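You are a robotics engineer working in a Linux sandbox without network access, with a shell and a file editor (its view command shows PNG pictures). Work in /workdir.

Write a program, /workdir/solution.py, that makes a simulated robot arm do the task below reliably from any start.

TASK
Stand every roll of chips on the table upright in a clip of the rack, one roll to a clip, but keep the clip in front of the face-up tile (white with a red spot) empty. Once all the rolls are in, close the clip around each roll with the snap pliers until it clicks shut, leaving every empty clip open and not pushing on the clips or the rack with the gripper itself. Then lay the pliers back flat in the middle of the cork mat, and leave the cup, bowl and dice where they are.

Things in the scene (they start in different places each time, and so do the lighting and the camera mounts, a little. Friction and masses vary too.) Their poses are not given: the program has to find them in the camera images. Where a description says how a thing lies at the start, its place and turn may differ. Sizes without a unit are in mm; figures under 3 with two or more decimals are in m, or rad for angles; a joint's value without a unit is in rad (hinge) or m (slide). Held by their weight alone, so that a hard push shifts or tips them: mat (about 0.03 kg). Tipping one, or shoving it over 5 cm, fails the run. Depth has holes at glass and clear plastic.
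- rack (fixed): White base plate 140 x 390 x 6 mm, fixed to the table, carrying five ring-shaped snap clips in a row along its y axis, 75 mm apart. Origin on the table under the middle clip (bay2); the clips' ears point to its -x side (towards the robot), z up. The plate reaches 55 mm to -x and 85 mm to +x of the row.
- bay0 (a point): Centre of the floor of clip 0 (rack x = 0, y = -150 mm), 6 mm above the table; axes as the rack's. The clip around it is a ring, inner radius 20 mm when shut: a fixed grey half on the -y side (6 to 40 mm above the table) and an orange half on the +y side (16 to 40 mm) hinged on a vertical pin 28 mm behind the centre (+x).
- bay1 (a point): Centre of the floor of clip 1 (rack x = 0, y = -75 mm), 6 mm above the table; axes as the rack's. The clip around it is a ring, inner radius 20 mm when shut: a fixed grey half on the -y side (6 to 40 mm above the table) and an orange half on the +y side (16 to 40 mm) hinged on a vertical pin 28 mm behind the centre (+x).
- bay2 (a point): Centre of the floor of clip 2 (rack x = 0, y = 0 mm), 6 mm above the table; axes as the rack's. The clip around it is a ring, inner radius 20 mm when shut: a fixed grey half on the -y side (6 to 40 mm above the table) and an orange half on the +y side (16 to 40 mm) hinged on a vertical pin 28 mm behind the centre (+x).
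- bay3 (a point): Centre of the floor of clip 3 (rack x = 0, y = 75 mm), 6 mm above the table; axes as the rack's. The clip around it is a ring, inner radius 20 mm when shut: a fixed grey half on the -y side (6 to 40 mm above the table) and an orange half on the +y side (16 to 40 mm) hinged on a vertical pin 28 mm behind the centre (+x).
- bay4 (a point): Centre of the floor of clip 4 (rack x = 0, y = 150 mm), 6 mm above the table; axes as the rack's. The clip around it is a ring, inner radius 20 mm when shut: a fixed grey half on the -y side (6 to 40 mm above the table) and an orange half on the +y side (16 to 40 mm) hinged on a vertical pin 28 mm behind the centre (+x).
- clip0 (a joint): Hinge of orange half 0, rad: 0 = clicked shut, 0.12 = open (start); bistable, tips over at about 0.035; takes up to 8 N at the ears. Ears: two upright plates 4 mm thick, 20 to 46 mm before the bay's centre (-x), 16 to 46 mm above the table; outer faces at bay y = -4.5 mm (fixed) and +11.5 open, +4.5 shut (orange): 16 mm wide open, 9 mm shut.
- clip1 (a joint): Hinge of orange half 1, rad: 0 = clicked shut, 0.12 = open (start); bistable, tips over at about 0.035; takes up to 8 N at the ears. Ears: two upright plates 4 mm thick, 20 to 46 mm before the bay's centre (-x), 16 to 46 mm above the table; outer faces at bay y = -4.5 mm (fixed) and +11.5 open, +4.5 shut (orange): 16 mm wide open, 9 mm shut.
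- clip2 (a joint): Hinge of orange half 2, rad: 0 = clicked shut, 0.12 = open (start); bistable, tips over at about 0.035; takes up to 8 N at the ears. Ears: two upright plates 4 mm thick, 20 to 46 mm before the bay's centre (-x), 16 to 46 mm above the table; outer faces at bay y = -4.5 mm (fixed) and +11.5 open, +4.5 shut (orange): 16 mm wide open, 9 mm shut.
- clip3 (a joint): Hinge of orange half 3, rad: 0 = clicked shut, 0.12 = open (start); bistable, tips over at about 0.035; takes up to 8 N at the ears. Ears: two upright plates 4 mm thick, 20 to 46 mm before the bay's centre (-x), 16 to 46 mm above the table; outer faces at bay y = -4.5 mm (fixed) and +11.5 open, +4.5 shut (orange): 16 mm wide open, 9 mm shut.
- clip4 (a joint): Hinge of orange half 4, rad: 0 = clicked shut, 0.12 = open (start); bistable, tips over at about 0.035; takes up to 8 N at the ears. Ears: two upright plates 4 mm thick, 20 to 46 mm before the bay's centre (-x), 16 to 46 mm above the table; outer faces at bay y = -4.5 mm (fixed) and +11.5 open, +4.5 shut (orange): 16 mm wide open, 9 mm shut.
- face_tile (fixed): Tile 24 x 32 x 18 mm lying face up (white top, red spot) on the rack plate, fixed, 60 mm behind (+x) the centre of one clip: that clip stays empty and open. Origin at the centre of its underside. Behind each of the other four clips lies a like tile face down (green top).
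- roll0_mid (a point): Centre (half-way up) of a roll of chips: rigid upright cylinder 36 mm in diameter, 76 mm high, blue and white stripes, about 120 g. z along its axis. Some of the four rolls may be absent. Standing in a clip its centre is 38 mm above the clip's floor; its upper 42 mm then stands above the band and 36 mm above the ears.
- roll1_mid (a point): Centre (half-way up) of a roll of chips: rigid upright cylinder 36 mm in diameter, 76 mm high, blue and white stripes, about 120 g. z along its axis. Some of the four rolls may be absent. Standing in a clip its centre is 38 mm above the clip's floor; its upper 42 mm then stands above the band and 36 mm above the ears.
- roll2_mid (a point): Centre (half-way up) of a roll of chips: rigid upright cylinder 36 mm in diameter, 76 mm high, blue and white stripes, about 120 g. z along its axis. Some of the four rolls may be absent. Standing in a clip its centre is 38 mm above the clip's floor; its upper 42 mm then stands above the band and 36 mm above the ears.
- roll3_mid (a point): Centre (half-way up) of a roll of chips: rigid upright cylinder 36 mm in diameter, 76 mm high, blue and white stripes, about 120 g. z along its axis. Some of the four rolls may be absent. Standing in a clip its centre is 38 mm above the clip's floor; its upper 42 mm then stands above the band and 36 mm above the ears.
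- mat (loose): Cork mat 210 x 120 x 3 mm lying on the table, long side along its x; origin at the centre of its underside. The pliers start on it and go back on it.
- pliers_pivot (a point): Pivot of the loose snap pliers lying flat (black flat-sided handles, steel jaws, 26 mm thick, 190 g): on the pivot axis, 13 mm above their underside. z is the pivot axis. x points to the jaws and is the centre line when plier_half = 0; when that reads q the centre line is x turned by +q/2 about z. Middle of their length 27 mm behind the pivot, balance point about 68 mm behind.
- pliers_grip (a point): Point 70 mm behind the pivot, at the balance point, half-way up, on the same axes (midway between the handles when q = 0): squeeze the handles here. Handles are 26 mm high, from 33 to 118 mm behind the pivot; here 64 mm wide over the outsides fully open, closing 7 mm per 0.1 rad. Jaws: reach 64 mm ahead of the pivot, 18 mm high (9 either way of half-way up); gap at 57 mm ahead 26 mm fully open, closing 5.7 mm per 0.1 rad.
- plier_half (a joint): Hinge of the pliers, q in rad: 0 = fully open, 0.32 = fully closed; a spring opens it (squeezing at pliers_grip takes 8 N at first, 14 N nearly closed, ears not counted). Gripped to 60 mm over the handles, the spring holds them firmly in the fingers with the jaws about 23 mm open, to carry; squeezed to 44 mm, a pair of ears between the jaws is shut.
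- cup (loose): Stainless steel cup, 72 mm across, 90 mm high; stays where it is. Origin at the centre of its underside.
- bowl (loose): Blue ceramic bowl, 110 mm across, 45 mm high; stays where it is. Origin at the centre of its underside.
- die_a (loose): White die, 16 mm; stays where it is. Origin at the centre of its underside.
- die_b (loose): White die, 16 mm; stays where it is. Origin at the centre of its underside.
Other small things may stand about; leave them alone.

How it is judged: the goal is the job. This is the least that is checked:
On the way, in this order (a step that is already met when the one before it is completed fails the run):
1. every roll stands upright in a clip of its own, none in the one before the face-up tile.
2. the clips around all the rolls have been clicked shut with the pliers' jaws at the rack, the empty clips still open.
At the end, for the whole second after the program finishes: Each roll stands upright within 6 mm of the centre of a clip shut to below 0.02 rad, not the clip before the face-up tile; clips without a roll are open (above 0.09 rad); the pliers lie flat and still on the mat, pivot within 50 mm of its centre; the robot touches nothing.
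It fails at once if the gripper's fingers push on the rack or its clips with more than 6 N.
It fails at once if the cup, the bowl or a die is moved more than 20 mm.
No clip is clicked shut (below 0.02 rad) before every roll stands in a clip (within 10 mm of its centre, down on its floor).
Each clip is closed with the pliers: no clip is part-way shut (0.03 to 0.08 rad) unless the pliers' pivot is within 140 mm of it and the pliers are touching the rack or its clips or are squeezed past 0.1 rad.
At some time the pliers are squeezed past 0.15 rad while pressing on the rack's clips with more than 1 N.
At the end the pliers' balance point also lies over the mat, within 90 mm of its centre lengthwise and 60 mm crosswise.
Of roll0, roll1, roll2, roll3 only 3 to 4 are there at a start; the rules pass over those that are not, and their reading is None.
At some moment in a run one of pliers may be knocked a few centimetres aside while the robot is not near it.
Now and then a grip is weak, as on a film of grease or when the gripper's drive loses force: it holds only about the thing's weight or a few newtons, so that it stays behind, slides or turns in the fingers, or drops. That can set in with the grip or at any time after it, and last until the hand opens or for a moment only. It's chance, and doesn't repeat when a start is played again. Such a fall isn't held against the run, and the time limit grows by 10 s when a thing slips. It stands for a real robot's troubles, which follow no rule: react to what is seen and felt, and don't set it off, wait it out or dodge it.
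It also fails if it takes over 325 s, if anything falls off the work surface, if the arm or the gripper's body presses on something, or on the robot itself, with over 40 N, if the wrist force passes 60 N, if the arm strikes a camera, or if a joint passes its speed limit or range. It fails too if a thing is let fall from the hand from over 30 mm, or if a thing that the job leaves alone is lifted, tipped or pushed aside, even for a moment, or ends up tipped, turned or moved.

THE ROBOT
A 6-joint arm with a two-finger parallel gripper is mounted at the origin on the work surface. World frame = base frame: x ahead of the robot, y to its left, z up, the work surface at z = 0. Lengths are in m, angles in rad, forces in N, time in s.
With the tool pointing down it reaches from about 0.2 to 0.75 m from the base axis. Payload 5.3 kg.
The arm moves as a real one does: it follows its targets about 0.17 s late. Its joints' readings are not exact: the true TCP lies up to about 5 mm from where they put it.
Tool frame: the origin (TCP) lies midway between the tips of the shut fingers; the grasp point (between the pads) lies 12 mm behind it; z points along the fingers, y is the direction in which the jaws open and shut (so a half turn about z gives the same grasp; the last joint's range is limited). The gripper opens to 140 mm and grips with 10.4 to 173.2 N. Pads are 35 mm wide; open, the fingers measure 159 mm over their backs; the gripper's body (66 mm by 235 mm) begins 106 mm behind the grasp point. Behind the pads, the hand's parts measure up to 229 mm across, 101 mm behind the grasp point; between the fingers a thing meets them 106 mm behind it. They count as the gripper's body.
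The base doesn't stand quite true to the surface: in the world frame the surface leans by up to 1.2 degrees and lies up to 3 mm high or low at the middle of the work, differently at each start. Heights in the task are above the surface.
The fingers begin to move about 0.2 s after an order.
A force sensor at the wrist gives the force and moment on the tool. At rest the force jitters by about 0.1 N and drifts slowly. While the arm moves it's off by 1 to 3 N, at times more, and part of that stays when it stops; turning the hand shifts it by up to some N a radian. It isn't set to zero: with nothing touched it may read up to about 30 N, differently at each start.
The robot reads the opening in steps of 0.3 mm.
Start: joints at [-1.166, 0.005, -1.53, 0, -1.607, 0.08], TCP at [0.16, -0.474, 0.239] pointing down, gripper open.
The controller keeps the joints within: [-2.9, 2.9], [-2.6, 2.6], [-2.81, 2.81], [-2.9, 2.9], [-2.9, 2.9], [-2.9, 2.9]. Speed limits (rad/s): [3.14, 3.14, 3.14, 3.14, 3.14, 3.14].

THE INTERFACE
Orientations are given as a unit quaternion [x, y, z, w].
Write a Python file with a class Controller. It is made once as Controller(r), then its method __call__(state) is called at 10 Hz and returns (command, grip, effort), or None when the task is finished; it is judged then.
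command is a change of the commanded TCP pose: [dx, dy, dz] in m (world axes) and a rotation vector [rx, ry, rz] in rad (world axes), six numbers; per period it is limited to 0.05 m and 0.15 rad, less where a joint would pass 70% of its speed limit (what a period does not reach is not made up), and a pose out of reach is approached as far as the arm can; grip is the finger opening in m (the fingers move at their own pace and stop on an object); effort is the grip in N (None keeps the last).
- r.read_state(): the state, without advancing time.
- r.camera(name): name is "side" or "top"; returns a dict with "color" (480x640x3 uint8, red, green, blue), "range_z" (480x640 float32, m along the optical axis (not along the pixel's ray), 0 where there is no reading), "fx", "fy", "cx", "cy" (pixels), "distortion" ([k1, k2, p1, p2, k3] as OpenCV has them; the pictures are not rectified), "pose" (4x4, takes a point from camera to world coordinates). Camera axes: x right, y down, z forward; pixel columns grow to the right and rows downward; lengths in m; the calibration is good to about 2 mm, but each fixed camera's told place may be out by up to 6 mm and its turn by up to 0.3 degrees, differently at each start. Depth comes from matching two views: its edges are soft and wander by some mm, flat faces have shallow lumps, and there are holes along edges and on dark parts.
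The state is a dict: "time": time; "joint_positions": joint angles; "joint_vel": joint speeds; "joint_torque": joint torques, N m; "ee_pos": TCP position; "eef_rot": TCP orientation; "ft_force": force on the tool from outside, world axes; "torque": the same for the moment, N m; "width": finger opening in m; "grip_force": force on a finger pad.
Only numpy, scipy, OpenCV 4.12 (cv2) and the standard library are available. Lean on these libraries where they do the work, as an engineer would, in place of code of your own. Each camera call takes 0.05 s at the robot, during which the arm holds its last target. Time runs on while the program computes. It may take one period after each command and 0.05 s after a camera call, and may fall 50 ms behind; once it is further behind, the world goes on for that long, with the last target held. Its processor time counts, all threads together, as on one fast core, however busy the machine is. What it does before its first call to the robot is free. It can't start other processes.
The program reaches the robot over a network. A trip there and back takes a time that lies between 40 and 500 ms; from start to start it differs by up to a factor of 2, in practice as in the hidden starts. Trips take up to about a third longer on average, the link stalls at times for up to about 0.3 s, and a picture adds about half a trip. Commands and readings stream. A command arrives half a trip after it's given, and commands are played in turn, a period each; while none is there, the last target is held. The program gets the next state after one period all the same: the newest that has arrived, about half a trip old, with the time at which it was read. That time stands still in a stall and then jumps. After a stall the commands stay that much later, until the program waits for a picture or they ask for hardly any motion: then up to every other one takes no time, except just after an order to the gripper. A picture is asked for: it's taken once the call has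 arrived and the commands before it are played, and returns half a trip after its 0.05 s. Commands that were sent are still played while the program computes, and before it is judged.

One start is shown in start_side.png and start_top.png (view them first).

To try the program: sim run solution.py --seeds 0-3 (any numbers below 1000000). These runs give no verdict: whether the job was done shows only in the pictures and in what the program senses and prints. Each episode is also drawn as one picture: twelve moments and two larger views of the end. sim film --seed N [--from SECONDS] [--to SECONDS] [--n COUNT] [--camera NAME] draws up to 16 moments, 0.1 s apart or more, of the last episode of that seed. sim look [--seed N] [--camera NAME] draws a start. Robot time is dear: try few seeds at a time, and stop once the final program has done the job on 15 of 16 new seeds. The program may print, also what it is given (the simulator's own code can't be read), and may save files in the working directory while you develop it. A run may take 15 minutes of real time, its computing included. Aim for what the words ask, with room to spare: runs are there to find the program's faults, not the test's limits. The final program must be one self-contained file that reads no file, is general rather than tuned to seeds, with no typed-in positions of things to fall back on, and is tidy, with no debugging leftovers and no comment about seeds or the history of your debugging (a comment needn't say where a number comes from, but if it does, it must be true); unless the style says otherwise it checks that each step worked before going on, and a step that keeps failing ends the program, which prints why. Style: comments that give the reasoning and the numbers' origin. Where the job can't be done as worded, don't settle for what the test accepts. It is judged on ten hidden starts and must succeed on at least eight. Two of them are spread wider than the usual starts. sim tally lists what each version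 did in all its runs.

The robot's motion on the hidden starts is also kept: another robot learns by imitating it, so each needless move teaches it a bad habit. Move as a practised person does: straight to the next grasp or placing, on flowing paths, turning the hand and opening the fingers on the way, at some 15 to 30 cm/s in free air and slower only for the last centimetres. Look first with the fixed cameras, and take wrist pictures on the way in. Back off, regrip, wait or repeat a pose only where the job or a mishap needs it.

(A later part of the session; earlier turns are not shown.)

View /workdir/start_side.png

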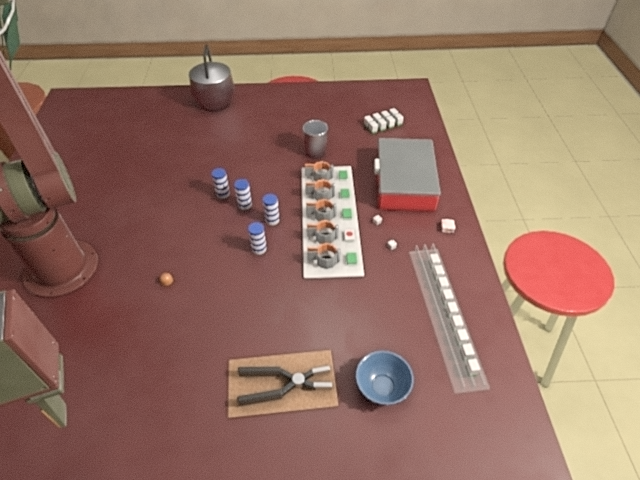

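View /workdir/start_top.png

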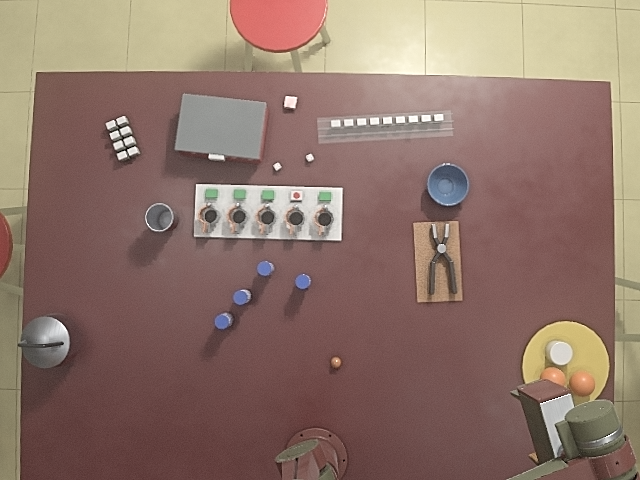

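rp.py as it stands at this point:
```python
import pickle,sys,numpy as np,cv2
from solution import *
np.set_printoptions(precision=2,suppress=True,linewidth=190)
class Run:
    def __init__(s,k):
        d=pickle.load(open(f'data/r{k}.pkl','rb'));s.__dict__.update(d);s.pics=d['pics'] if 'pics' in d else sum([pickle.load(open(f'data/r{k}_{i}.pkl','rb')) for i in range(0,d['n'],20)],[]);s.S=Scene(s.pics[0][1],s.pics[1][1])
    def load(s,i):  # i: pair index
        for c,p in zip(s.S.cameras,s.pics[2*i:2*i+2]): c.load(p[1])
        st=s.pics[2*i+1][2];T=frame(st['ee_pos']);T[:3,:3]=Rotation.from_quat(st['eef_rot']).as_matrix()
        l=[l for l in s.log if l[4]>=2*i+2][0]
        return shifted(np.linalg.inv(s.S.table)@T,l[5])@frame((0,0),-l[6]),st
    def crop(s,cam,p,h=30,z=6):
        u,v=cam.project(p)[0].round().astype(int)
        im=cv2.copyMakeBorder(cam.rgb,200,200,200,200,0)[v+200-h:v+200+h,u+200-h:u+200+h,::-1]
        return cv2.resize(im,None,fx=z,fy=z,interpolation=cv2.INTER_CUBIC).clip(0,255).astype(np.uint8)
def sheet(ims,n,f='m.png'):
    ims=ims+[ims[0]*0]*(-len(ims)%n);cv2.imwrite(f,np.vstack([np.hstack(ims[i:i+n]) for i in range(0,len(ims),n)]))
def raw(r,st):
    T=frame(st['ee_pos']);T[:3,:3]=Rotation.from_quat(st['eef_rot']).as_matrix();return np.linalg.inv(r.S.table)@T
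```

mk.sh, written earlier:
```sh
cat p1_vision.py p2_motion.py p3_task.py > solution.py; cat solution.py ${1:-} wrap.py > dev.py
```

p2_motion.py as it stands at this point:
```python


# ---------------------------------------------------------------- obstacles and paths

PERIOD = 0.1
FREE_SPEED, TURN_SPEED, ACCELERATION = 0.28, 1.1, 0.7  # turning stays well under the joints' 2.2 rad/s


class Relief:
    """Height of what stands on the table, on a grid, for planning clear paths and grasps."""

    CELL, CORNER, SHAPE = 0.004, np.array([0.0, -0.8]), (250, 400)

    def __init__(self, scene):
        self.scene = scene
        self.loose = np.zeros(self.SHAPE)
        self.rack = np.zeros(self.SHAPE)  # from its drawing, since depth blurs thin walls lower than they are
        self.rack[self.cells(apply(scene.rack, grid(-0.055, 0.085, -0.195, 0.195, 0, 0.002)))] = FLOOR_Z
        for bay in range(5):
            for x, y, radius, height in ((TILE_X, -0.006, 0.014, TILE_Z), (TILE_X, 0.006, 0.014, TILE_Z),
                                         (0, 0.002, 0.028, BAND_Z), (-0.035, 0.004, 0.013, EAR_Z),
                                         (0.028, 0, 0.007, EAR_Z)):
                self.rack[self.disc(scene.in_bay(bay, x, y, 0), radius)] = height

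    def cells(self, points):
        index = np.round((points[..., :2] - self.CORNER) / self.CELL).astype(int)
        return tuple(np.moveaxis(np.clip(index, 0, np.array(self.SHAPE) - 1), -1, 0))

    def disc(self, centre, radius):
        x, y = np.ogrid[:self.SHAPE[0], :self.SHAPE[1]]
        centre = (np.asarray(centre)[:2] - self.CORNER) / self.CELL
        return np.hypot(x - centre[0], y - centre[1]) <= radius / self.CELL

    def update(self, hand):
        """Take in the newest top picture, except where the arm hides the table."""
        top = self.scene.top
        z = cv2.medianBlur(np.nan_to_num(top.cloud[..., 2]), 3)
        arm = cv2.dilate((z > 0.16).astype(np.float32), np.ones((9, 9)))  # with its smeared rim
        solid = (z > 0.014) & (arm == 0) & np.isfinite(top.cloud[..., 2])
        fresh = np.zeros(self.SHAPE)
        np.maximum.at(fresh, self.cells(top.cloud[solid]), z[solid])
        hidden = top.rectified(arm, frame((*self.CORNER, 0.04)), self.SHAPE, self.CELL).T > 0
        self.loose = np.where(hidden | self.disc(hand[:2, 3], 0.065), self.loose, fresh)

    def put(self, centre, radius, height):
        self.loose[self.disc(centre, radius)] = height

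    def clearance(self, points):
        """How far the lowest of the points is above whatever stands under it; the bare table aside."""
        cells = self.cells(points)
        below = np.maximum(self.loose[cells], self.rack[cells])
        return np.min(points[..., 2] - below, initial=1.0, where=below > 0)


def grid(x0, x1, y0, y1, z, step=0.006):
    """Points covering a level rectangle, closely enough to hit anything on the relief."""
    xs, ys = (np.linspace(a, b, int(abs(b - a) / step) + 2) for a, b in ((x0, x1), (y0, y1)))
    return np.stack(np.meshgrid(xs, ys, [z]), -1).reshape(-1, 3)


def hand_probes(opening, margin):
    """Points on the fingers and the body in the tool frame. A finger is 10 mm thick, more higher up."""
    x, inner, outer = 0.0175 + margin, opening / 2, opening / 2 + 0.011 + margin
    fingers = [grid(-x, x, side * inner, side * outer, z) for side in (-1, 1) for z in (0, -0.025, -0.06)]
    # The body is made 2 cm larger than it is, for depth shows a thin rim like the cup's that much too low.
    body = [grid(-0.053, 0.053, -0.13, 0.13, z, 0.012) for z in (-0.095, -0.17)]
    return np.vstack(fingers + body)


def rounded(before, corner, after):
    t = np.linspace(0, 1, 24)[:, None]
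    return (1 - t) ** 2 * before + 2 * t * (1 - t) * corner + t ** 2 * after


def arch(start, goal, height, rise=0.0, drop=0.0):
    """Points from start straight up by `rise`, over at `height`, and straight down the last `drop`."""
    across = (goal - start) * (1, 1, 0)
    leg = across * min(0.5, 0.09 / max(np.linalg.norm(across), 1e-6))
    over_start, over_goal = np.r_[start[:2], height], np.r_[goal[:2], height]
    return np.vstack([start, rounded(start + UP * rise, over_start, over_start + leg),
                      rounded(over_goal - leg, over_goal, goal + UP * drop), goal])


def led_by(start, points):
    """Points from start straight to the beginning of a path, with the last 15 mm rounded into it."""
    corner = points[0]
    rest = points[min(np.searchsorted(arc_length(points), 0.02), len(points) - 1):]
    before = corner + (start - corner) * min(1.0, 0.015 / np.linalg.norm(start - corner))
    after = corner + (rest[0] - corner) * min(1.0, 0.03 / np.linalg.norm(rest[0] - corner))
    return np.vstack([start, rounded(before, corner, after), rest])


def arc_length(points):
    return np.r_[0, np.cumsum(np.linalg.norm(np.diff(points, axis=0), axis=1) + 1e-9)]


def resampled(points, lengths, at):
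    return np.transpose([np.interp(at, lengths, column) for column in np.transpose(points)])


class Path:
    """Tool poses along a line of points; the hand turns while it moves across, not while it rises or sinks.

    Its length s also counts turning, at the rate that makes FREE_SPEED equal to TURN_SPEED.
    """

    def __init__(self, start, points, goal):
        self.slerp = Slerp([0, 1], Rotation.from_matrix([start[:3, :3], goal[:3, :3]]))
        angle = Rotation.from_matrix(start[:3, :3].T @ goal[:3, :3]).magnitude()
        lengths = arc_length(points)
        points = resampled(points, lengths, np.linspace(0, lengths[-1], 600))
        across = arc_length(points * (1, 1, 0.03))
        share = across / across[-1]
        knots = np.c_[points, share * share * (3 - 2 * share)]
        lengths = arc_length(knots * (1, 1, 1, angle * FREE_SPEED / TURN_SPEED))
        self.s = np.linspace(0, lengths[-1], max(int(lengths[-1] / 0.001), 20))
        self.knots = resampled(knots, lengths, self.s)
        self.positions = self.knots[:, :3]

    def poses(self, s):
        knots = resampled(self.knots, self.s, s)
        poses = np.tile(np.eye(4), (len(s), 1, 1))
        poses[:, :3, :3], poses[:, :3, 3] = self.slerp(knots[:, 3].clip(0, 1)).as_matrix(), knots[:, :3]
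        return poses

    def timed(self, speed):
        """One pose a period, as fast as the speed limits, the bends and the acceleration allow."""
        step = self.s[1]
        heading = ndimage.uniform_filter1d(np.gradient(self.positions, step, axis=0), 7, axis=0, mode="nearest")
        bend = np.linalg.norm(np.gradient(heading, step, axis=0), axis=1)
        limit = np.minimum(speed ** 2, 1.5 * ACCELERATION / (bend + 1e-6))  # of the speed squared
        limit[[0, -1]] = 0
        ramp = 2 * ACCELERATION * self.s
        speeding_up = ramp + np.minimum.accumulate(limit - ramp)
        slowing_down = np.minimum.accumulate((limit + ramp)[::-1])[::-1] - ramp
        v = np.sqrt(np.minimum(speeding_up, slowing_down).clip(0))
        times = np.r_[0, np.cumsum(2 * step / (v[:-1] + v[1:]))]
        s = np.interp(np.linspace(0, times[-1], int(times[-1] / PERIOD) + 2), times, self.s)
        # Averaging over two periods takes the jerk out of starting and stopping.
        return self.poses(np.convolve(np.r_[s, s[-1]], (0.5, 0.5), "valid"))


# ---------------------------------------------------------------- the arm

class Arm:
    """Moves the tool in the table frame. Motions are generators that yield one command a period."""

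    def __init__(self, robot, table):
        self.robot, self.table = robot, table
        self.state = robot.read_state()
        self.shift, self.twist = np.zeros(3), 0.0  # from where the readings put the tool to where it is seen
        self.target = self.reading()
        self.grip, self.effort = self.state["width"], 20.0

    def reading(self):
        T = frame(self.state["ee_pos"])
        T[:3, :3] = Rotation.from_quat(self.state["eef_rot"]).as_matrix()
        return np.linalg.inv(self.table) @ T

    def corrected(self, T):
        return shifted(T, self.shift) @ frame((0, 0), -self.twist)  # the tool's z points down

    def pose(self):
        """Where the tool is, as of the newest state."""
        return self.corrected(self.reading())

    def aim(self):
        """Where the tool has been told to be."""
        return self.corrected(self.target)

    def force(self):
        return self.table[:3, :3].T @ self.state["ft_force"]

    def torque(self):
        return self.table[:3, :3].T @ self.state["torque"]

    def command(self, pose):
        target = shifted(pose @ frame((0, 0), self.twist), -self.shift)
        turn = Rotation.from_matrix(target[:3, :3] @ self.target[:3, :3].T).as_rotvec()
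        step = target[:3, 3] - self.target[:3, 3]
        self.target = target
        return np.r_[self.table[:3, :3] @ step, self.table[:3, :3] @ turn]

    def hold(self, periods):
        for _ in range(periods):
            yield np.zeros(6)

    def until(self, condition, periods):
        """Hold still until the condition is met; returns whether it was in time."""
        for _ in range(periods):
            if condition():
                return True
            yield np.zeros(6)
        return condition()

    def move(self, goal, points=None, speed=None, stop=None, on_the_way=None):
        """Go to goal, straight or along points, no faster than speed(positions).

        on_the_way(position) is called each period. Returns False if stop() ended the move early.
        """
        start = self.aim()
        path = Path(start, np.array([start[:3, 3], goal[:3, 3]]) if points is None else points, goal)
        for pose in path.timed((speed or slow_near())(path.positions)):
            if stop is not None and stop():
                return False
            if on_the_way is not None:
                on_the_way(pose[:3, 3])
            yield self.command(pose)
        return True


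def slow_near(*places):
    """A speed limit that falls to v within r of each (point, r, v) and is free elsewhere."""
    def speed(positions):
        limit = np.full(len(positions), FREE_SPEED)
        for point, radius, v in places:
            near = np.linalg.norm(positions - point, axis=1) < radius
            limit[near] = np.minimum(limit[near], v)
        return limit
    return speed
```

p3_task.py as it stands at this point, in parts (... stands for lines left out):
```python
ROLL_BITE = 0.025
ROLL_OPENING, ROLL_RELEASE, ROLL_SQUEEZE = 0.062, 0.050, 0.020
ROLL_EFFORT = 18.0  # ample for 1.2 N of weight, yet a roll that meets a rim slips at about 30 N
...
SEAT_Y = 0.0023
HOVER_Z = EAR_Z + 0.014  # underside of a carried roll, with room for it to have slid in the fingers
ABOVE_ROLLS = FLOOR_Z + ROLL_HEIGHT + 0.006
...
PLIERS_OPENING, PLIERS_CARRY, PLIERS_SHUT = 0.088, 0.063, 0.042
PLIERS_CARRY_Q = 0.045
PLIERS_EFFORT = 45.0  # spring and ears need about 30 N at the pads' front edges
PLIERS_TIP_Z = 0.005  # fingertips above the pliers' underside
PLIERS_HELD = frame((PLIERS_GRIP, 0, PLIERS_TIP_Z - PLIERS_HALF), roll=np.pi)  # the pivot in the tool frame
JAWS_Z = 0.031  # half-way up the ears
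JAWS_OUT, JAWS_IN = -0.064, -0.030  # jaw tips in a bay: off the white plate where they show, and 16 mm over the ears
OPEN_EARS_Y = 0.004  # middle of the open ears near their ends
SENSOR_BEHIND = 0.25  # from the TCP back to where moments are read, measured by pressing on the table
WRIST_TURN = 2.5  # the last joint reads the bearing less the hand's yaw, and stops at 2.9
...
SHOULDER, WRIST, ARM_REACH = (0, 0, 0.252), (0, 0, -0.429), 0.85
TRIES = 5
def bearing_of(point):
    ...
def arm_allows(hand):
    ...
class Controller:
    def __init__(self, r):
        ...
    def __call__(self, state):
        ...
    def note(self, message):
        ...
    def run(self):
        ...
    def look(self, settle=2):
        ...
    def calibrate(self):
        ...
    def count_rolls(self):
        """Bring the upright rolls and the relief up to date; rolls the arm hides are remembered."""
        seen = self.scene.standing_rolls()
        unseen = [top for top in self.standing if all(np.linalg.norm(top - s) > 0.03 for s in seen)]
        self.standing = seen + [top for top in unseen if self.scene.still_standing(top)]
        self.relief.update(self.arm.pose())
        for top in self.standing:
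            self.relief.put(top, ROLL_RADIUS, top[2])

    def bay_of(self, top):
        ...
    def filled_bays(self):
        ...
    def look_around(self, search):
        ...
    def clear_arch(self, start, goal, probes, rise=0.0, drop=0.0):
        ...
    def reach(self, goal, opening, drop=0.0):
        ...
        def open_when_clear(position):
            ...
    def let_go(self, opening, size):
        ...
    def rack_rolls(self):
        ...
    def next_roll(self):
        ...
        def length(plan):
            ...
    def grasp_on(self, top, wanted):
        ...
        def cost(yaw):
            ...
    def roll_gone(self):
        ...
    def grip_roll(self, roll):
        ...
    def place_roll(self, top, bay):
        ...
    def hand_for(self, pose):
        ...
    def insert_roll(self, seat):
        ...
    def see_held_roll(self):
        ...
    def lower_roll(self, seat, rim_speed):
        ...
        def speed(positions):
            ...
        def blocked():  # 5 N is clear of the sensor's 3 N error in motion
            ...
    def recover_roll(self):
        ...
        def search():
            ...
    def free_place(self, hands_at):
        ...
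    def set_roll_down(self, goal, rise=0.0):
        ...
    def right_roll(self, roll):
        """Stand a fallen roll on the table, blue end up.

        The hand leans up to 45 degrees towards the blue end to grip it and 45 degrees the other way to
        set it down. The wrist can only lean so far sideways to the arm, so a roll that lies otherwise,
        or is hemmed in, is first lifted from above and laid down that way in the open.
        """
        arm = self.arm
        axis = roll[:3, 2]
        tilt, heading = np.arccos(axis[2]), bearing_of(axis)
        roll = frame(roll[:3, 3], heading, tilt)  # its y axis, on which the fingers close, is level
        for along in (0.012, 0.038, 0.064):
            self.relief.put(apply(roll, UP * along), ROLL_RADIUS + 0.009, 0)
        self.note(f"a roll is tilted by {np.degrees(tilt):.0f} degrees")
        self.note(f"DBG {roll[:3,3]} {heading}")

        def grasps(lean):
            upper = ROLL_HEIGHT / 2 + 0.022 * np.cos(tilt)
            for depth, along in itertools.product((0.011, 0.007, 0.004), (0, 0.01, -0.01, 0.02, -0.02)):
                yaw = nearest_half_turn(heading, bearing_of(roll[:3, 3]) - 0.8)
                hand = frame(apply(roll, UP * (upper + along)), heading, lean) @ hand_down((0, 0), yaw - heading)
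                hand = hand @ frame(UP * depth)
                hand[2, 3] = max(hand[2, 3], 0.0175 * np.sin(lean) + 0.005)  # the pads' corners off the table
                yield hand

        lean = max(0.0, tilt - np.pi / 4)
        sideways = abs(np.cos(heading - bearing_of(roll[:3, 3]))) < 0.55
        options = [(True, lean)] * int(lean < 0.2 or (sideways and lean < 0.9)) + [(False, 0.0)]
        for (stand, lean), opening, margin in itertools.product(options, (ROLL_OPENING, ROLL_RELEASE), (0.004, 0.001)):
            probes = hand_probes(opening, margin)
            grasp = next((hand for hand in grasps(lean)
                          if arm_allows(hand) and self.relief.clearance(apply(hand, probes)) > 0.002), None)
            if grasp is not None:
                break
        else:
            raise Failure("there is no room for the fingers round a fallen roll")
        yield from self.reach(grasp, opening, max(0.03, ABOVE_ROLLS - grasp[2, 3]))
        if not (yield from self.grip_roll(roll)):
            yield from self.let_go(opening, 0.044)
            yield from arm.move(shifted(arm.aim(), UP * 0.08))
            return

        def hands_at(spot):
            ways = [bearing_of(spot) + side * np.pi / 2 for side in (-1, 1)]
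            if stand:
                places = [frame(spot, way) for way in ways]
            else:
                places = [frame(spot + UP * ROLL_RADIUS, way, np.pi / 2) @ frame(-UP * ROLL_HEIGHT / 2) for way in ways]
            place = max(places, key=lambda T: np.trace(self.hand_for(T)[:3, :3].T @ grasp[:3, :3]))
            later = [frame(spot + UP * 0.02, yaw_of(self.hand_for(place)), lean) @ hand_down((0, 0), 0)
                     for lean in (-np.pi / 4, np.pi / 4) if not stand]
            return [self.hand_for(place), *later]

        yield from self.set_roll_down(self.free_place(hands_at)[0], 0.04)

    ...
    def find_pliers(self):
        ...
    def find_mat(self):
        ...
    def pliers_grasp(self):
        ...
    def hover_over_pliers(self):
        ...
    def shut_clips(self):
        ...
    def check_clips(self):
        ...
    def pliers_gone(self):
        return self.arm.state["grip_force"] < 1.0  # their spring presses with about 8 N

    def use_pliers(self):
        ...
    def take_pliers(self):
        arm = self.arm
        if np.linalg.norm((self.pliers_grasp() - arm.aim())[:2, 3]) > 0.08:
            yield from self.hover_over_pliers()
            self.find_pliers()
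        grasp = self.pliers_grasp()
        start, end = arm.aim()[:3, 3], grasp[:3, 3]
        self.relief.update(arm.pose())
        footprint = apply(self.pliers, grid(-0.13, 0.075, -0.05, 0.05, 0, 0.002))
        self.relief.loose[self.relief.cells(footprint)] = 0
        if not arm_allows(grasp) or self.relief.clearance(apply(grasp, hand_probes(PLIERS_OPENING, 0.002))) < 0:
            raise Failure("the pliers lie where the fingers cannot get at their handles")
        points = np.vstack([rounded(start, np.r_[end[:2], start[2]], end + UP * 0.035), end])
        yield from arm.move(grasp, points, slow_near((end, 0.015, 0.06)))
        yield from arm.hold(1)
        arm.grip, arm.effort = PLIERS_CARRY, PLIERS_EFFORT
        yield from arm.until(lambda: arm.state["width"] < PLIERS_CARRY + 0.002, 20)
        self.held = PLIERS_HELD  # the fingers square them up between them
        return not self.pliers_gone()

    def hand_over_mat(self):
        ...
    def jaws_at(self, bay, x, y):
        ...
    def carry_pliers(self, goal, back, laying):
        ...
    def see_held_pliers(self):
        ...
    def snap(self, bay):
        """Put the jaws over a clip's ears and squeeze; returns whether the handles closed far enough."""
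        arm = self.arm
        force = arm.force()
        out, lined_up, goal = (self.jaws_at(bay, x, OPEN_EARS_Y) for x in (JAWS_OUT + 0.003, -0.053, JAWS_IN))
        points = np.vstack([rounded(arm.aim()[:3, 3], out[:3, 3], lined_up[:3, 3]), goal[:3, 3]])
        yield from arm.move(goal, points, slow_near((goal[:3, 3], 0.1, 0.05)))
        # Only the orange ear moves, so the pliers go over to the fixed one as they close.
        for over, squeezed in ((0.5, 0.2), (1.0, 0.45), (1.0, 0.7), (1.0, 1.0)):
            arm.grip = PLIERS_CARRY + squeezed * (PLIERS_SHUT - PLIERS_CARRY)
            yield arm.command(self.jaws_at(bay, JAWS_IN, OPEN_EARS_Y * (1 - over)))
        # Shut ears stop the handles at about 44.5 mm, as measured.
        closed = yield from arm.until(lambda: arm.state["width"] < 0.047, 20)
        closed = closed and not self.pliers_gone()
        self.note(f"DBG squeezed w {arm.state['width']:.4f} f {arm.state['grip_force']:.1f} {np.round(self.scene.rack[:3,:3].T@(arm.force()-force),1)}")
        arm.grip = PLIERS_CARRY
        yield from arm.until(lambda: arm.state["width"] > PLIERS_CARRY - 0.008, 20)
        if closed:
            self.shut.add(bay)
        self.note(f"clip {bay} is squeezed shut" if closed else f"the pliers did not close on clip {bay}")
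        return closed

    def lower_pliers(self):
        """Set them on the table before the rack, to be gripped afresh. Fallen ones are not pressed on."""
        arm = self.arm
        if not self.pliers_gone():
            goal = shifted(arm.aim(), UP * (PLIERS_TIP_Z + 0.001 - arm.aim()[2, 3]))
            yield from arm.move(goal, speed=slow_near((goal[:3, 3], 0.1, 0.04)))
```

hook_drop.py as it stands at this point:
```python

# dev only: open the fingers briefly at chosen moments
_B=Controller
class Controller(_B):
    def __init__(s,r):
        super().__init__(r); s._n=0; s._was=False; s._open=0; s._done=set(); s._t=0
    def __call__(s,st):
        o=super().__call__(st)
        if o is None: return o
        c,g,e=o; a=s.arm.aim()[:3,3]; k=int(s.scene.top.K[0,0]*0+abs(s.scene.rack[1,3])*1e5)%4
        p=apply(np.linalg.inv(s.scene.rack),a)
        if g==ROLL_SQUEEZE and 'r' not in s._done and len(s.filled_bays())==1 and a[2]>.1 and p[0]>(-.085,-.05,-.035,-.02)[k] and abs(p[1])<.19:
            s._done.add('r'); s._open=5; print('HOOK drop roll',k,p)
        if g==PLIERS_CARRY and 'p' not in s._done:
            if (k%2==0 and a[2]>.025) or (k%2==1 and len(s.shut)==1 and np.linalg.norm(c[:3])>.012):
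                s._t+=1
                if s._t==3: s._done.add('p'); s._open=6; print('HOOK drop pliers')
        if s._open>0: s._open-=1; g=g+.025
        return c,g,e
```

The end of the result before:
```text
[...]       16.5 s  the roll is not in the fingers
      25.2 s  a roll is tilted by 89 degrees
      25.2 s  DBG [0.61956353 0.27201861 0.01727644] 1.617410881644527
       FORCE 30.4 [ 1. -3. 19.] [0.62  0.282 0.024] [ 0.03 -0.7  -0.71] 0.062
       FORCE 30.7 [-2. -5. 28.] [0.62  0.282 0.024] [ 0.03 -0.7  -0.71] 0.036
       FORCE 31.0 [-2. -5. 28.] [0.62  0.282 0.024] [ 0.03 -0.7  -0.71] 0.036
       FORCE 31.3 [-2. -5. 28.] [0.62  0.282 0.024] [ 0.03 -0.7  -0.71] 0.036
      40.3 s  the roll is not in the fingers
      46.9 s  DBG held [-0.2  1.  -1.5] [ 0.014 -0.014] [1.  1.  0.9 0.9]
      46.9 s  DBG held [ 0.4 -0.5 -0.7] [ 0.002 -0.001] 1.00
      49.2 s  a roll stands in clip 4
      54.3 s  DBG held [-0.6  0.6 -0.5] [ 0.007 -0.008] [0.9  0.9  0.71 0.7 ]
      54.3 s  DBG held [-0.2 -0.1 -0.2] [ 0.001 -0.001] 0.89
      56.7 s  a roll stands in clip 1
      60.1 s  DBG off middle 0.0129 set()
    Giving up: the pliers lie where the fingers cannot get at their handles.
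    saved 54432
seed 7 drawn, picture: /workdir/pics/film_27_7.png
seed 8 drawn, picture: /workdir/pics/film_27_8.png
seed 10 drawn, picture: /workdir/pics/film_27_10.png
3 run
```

```bash
cd /workdir; cat > b7.py <<'E'
from rp import *
r=Run(sys.argv[1]);R=Relief(r.S);ims=[]
def show(): 
    h=np.maximum(R.loose,R.rack)[50:230,70:350][::-1,::-1];return cv2.resize(cv2.applyColorMap((h/.12*255).clip(0,255).astype(np.uint8),cv2.COLORMAP_TURBO),None,fx=3,fy=3,interpolation=0)
for i in [0]+list(map(int,sys.argv[2:])):
    T,st=r.load(i);R.update(T);ims.append(show());print(i,st['time'],T[:3,3])
sheet(ims,2)
print(len(r.pics)//2,[(i,round(r.pics[2*i][2]['time'],1)) for i in range(len(r.pics)//2)])
p=r.S.find_pliers();print(p[:3,3],yaw_of(p))
E
python3 b7.py 54432 4 5 11 2>&1 | tail
```

View /workdir/m.png

```text
0 0.65 [ 0.16 -0.47  0.23]
4 18.325 [0.63 0.22 0.11]
5 23.3667 [ 0.23 -0.35  0.2 ]
11 60.0833 [ 0.45 -0.31  0.06]
12 [(0, 0.2), (1, 4.4), (2, 8.7), (3, 16.1), (4, 18.0), (5, 23.1), (6, 24.9), (7, 36.6), (8, 41.8), (9, 46.5), (10, 53.9), (11, 59.7)]
[ 0.5  -0.36  0.01] -0.6726473433298166
```

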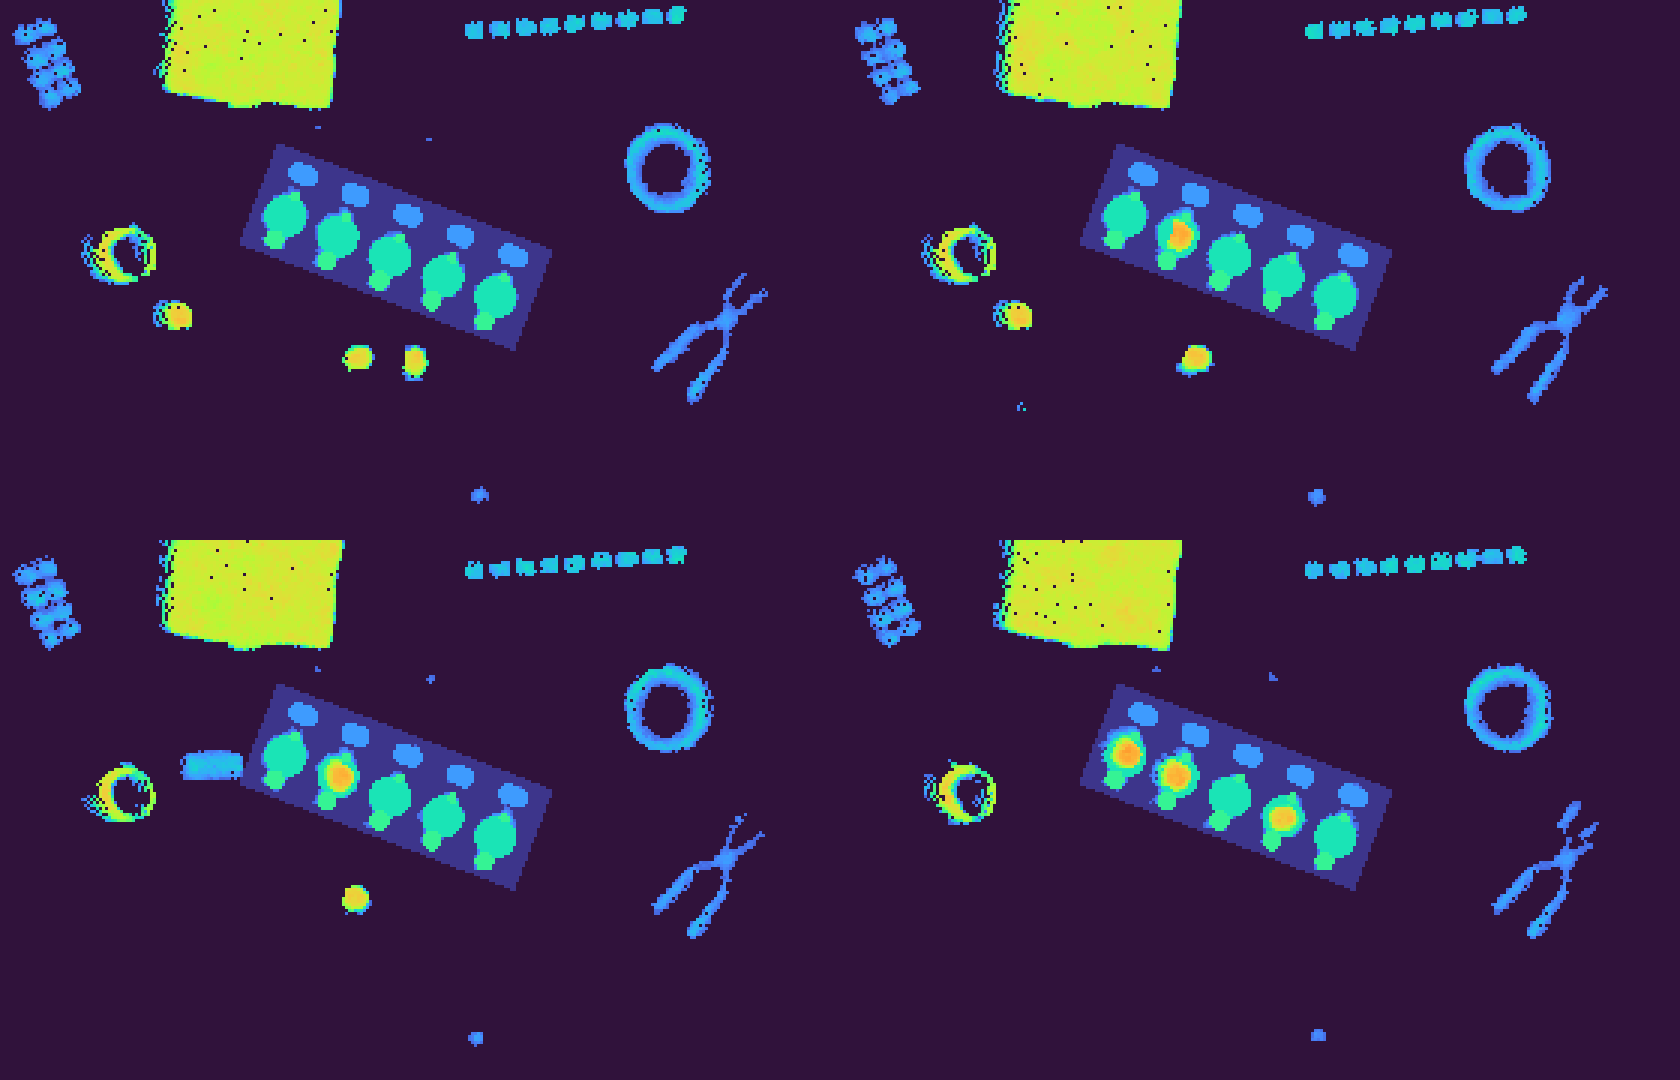

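```bash
cd /workdir; python3 - <<'E'
s=open('p2_motion.py').read()
s=s.replace('''        solid = (z > 0.014) & (arm == 0)''','''        solid = (z > 0.012) & (arm == 0)''')
s=s.replace('''        np.maximum.at(fresh, self.cells(top.cloud[solid]), z[solid])
''','''        np.maximum.at(fresh, self.cells(top.cloud[solid]), z[solid])
        fresh[ndimage.binary_dilation(self.rack > 0)] = 0
        # Depth shows the rims of the cup and the bowl a fifth too low and full of gaps: they are made whole.
        fresh = 1.25 * ndimage.grey_closing(fresh, 3)
        walls = ndimage.binary_closing(fresh > 0.025, iterations=2)
        hollow = ndimage.binary_fill_holes(walls) & ~walls
        hollow = ndimage.binary_dilation(hollow, iterations=3)
        fresh[hollow] = ndimage.maximum_filter(fresh, 21)[hollow]
''')
s=s.replace('''    # The body is made 2 cm larger than it is, for depth shows a thin rim like the cup's that much too low.
    body = [grid(-0.053, 0.053, -0.13, 0.13, z, 0.012) for z in (-0.095, -0.17)]''','''    body = [grid(-0.045, 0.045, -0.13, 0.13, z, 0.012) for z in (-0.103, -0.17)]  # with 1 cm to spare''')
s=s.replace('''    def clearance(self''','''    def remove_pliers(self, pliers):
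        """They are low enough to be passed over anyway, and must not stand in their own way."""
        self.loose[self.cells(apply(pliers, grid(-0.128, 0.072, -0.046, 0.046, 0, 0.002)))] = 0

    def clearance(self''')
open('p2_motion.py','w').write(s)
s=open('p3_task.py').read()
s=s.replace('''        for top in self.standing:
            self.relief.put(top, ROLL_RADIUS, top[2])
''','''        self.relief.remove_pliers(self.pliers)
        for top in self.standing:
            self.relief.put(top, ROLL_RADIUS + 0.010, 0)
            self.relief.put(top, ROLL_RADIUS + 0.002, top[2])
''')
s=s.replace('''        footprint = apply(self.pliers, grid(-0.13, 0.075, -0.05, 0.05, 0, 0.002))
        self.relief.loose[self.relief.cells(footprint)] = 0
        if not arm_allows(grasp) or self.relief.clearance(apply(grasp, hand_probes(PLIERS_OPENING, 0.002))) < 0:
            raise Failure("the pliers lie where the fingers cannot get at their handles")
''','''        self.relief.remove_pliers(self.pliers)
        openings = [opening for opening in (PLIERS_OPENING, 0.075)
                    if self.relief.clearance(apply(grasp, hand_probes(opening, 0.002))) > 0]
        if not openings or not arm_allows(grasp):
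            raise Failure("the pliers lie where the fingers cannot get at their handles")
        arm.grip = openings[0]
''').replace('''        self.relief.update(arm.pose())
        self.relief.remove_pliers(self.pliers)
        openings''','''        self.relief.remove_pliers(self.pliers)
        openings''')
s=s.replace('''        return self.arm.state["grip_force"] < 1.0  # their spring presses with about 8 N''','''        """Their spring presses on the pads with about 7 N, and cannot open them wider than 68 mm."""
        return self.arm.state["grip_force"] < 1.0 or self.arm.state["width"] > 0.070''')
a=s.index("        if not self.pliers_gone():\n            goal = shifted")
s=s[:a]+'''        force = arm.force()
        goal = shifted(arm.aim(), UP * (PLIERS_TIP_Z + 0.001 - arm.aim()[2, 3]))
        yield from arm.move(goal, speed=slow_near((goal[:3, 3], 0.1, 0.015)),
                            stop=lambda: self.pliers_gone() or arm.force()[2] - force[2] > 6)
'''
s=s.replace('''            yield from self.let_go(opening, 0.044)
''','''            self.note("the fingers missed it")
            yield from self.let_go(opening, 0.044)
''')
open('p3_task.py','w').write(s)
s=open('hook_drop.py').read()
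s=s.replace("g=g+.025","g=g+(.02 if g<.03 else .006)").replace("s._open=5","s._open=2").replace("s._open=6","s._open=3").replace("np.linalg.norm(c[:3])>.012","np.linalg.norm(c[:3])>.006")
open('hook_drop.py','w').write(s)
E
sh mk.sh hook_drop.py; python3 b7.py 54432 4 5 11 >/dev/null; sim run dev.py --seeds 7,10,11,12 | grep -v "DBG \(ears\|squ\|held\)"
```

View /workdir/m.png

```text
seed 7: ran (70.17 s, 0.71 s of it while the program computed)
  peaks (forces smoothed over 0.04 s; joint_speed as a share of its limit): {'wrist_N': 14.14, 'joint_speed': 0.35}
  printed:
       0.8 s  4 rolls; clip 4 stays empty
      10.7 s  a roll stands in clip 1
    HOOK drop roll 3 [-0.00842999  0.07537608  0.11194673]
      15.7 s  the roll has shifted in the fingers
      16.3 s  DBG touch [-0.01719867 -0.01350187  0.        ] [1.64575301 0.75636518 5.14617401] 0.043096859296308535
      16.3 s  the roll met the clip's rim
      20.6 s  a roll stands in clip 3
      27.6 s  a roll stands in clip 2
      34.5 s  a roll stands in clip 0
      38.2 s  DBG off middle 0.0276 set()
      42.9 s  DBG pliers [-0.2 -0.3  5.4] [-0.2 -0.3  5.4] [1.  0.7] w 0.0631 f 7.3
      45.3 s  clip 0 is squeezed shut
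    HOOK drop pliers
      46.2 s  the pliers are not in the fingers
      48.6 s  DBG off middle 0.2434 {0}
      52.4 s  DBG pliers [ 0.9 -0.2  4.4] [ 0.9 -0.2  4.4] [0.99 0.77] w 0.0631 f 7.2
      54.8 s  clip 1 is squeezed shut
      56.8 s  DBG pliers [ 2.5  3.4 -5.3] [ 3.4  3.2 -0.9] [0.96 0.76] w 0.0631 f 7.2
      59.2 s  clip 2 is squeezed shut
      61.1 s  DBG pliers [-0.4 -0.9  6.8] [3.1 2.3 5.9] [1.   0.83] w 0.0631 f 7.2
      63.5 s  clip 3 is squeezed shut
      68.6 s  DBG off middle 0.0005 {0, 1, 2, 3}
    Done.
    saved 46731
seed 10: ran (73.8 s, 0.72 s of it while the program computed)
  peaks (forces smoothed over 0.04 s; joint_speed as a share of its limit): {'wrist_N': 36.0, 'joint_speed': 0.36}
  printed:
       0.8 s  3 rolls; clip 2 stays empty
      11.4 s  a roll stands in clip 3
    HOOK drop roll 3 [-0.01972423  0.16164179  0.11166211]
      16.6 s  the roll has shifted in the fingers
      17.1 s  DBG touch [0.01121518 0.02156425 0.        ] [-0.76016601  0.05289853  7.43914634] 0.05031465558221596
      17.1 s  the roll met the clip's rim
       FORCE 17.2 [ 1.  1. 28.] [0.632 0.216 0.111] [ 0. -0. -1.] 0.036
       FORCE 17.6 [ 5. -0. 19.] [0.635 0.213 0.108] [ 0.02 -0.01 -1.  ] 0.036
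      18.6 s  the roll has shifted in the fingers
      19.4 s  DBG touch [-0.00234514 -0.00042968  0.        ] [-2.59234746  0.23837798 17.24585679] 0.053108992817712385
      19.4 s  the roll met the clip's rim
       FORCE 19.4 [-2. -0. 16.] [0.63  0.215 0.111] [ 0.14 -0.07 -0.99] 0.036
       FORCE 19.7 [-4. -1. 28.] [0.632 0.215 0.11 ] [ 0.16 -0.07 -0.98] 0.037
      20.9 s  the roll has shifted in the fingers
      21.6 s  DBG touch [ 0.03701667 -0.01978896  0.        ] [-1.46045688 -0.41334443 13.04540304] 0.0539405701600893
      21.6 s  the roll met the clip's rim
       FORCE 21.7 [-5. -2. 17.] [0.631 0.215 0.111] [ 0.2  -0.09 -0.98] 0.037
       FORCE 22.0 [-4. -3. 21.] [0.633 0.215 0.109] [ 0.21 -0.09 -0.97] 0.037
      22.1 s  the roll is set down to be gripped afresh
       FORCE 24.1 [-5. -1. 16.] [0.502 0.248 0.066] [ 0.22 -0.1  -0.97] 0.037
       FORCE 24.3 [-8. -2. 33.] [0.504 0.248 0.066] [ 0.22 -0.1  -0.97] 0.037
       FORCE 24.6 [-10.  -2.  35.] [0.504 0.249 0.066] [ 0.22 -0.09 -0.97] 0.037
      33.6 s  a roll stands in clip 4
      40.8 s  a roll stands in clip 1
      44.2 s  DBG off middle 0.0011 set()
      49.8 s  DBG pliers [ 5.  -2.5 -0.2] [ 5.  -2.5 -0.2] [0.97 0.96] w 0.0631 f 7.0
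      52.2 s  clip 1 is squeezed shut
    HOOK drop pliers
      53.2 s  the pliers are not in the fingers
      55.7 s  DBG off middle 0.5323 {1}
      59.4 s  DBG pliers [0.8 0.  1.6] [0.8 0.  1.6] [0.88 0.6 ] w 0.0631 f 7.2
       FORCE 60.3 [-18.  10.  -1.] [0.435 0.215 0.024] [ 0.  0. -1.] 0.063
       FORCE 60.5 [-22.  11.  -0.] [0.443 0.211 0.023] [-0.01 -0.   -1.  ] 0.063
       FORCE 61.0 [-10. -10.  -2.] [0.449 0.205 0.024] [-0. -0. -1.] 0.051
      61.7 s  clip 3 is squeezed shut
      63.6 s  DBG pliers [-7.3 -1.3 -1.2] [-6.5 -1.3  0.4] [0.89 0.64] w 0.0631 f 7.7
      66.2 s  clip 4 is squeezed shut
      72.3 s  DBG off middle 0.0058 {1, 3, 4}
    Done.
    saved 54432
seed 11: ran (76.84 s, 0.64 s of it while the program computed)
  peaks (forces smoothed over 0.04 s; joint_speed as a share of its limit): {'wrist_N': 22.23, 'joint_speed': 0.35}
  printed:
       0.9 s  4 rolls; clip 1 stays empty
      11.8 s  a roll stands in clip 3
    HOOK drop roll 3 [-0.00830373  0.15382166  0.11169611]
      17.1 s  the roll has shifted in the fingers
      17.8 s  DBG touch [-0.02451581 -0.00776952  0.        ] [ 1.55378576  0.82720073 10.44637676] 0.04238195906417276
      17.8 s  the roll met the clip's rim
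       FORCE 17.8 [ 0.  2. 17.] [0.602 0.242 0.114] [ 0.01  0.   -1.  ] 0.035
       FORCE 18.1 [-2.  1. 20.] [0.602 0.242 0.114] [ 0.02  0.01 -1.  ] 0.035
      19.5 s  the roll has shifted in the fingers
      22.5 s  a roll stands in clip 4
      30.1 s  a roll stands in clip 2
      37.5 s  a roll stands in clip 0
      41.5 s  DBG off middle 0.0140 set()
      46.1 s  DBG pliers [ 1.  -1.5  4.8] [ 1.  -1.5  4.8] [0.99 0.81] w 0.0631 f 7.2
      48.5 s  clip 0 is squeezed shut
    HOOK drop pliers
      49.4 s  the pliers are not in the fingers
      52.0 s  DBG off middle 0.2950 {0}
      58.4 s  DBG pliers [1.3 1.7 1.1] [1.3 1.7 1.1] [0.94 0.92] w 0.0631 f 7.2
      60.8 s  clip 2 is squeezed shut
      62.9 s  DBG pliers [-0.1 -1.1  0.5] [1.2 0.6 1.6] [0.88 0.85] w 0.0631 f 7.2
      65.5 s  clip 3 is squeezed shut
      67.5 s  DBG pliers [ 1.2 -0.1 -1. ] [2.4 0.6 0.7] [0.82 0.89] w 0.0631 f 7.1
       FORCE 68.5 [-21.  -1.   1.] [0.422 0.212 0.023] [-0.  0. -1.] 0.063
      69.8 s  clip 4 is squeezed shut
      75.4 s  DBG off middle 0.0025 {0, 2, 3, 4}
    Done.
    saved 47983
seed 12: stopped at 51.79 s: the force at the wrist passed 60 N (51.79 s, 0.53 s of it while the program computed)
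  peaks (forces smoothed over 0.04 s; joint_speed as a share of its limit): {'wrist_N': 60.12, 'joint_speed': 0.38}
  printed:
       0.9 s  4 rolls; clip 0 stays empty
      11.8 s  a roll stands in clip 2
    HOOK drop roll 3 [-0.00828257  0.15132647  0.11152983]
      16.7 s  the roll has shifted in the fingers
      17.6 s  DBG touch [-0.02492815 -0.01760262  0.        ] [1.10965957 0.77563594 5.4067226 ] 0.04208965078589724
      17.6 s  the roll met the clip's rim
       FORCE 18.0 [-3.  1. 14.] [0.442 0.284 0.113] [ 0.03  0.02 -1.  ] 0.035
      19.2 s  the roll has shifted in the fingers
      22.2 s  a roll stands in clip 4
      29.5 s  a roll stands in clip 3
      36.6 s  a roll stands in clip 1
      40.9 s  DBG off middle 0.0068 set()
      46.0 s  DBG pliers [ 1.6 -0.4  3.1] [ 1.6 -0.4  3.1] [0.9  0.64] w 0.0631 f 7.2
      48.6 s  clip 1 is squeezed shut
    HOOK drop pliers
      50.7 s  DBG pliers [-4.7  2.1  0.8] [-3.1  1.7  4. ] [0.42 0.3 ] w 0.0631 f 3.8
      50.7 s  the pliers have shifted in the fingers
       FORCE 51.4 [ 4.  2. 18.] [0.331 0.064 0.027] [ 0.  0. -1.] 0.063
seed 7 drawn, picture: /workdir/pics/film_31_7.png
seed 10 drawn, picture: /workdir/pics/film_31_10.png
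seed 11 drawn, picture: /workdir/pics/film_31_11.png
seed 12 drawn, picture: /workdir/pics/film_31_12.png
4 run
```

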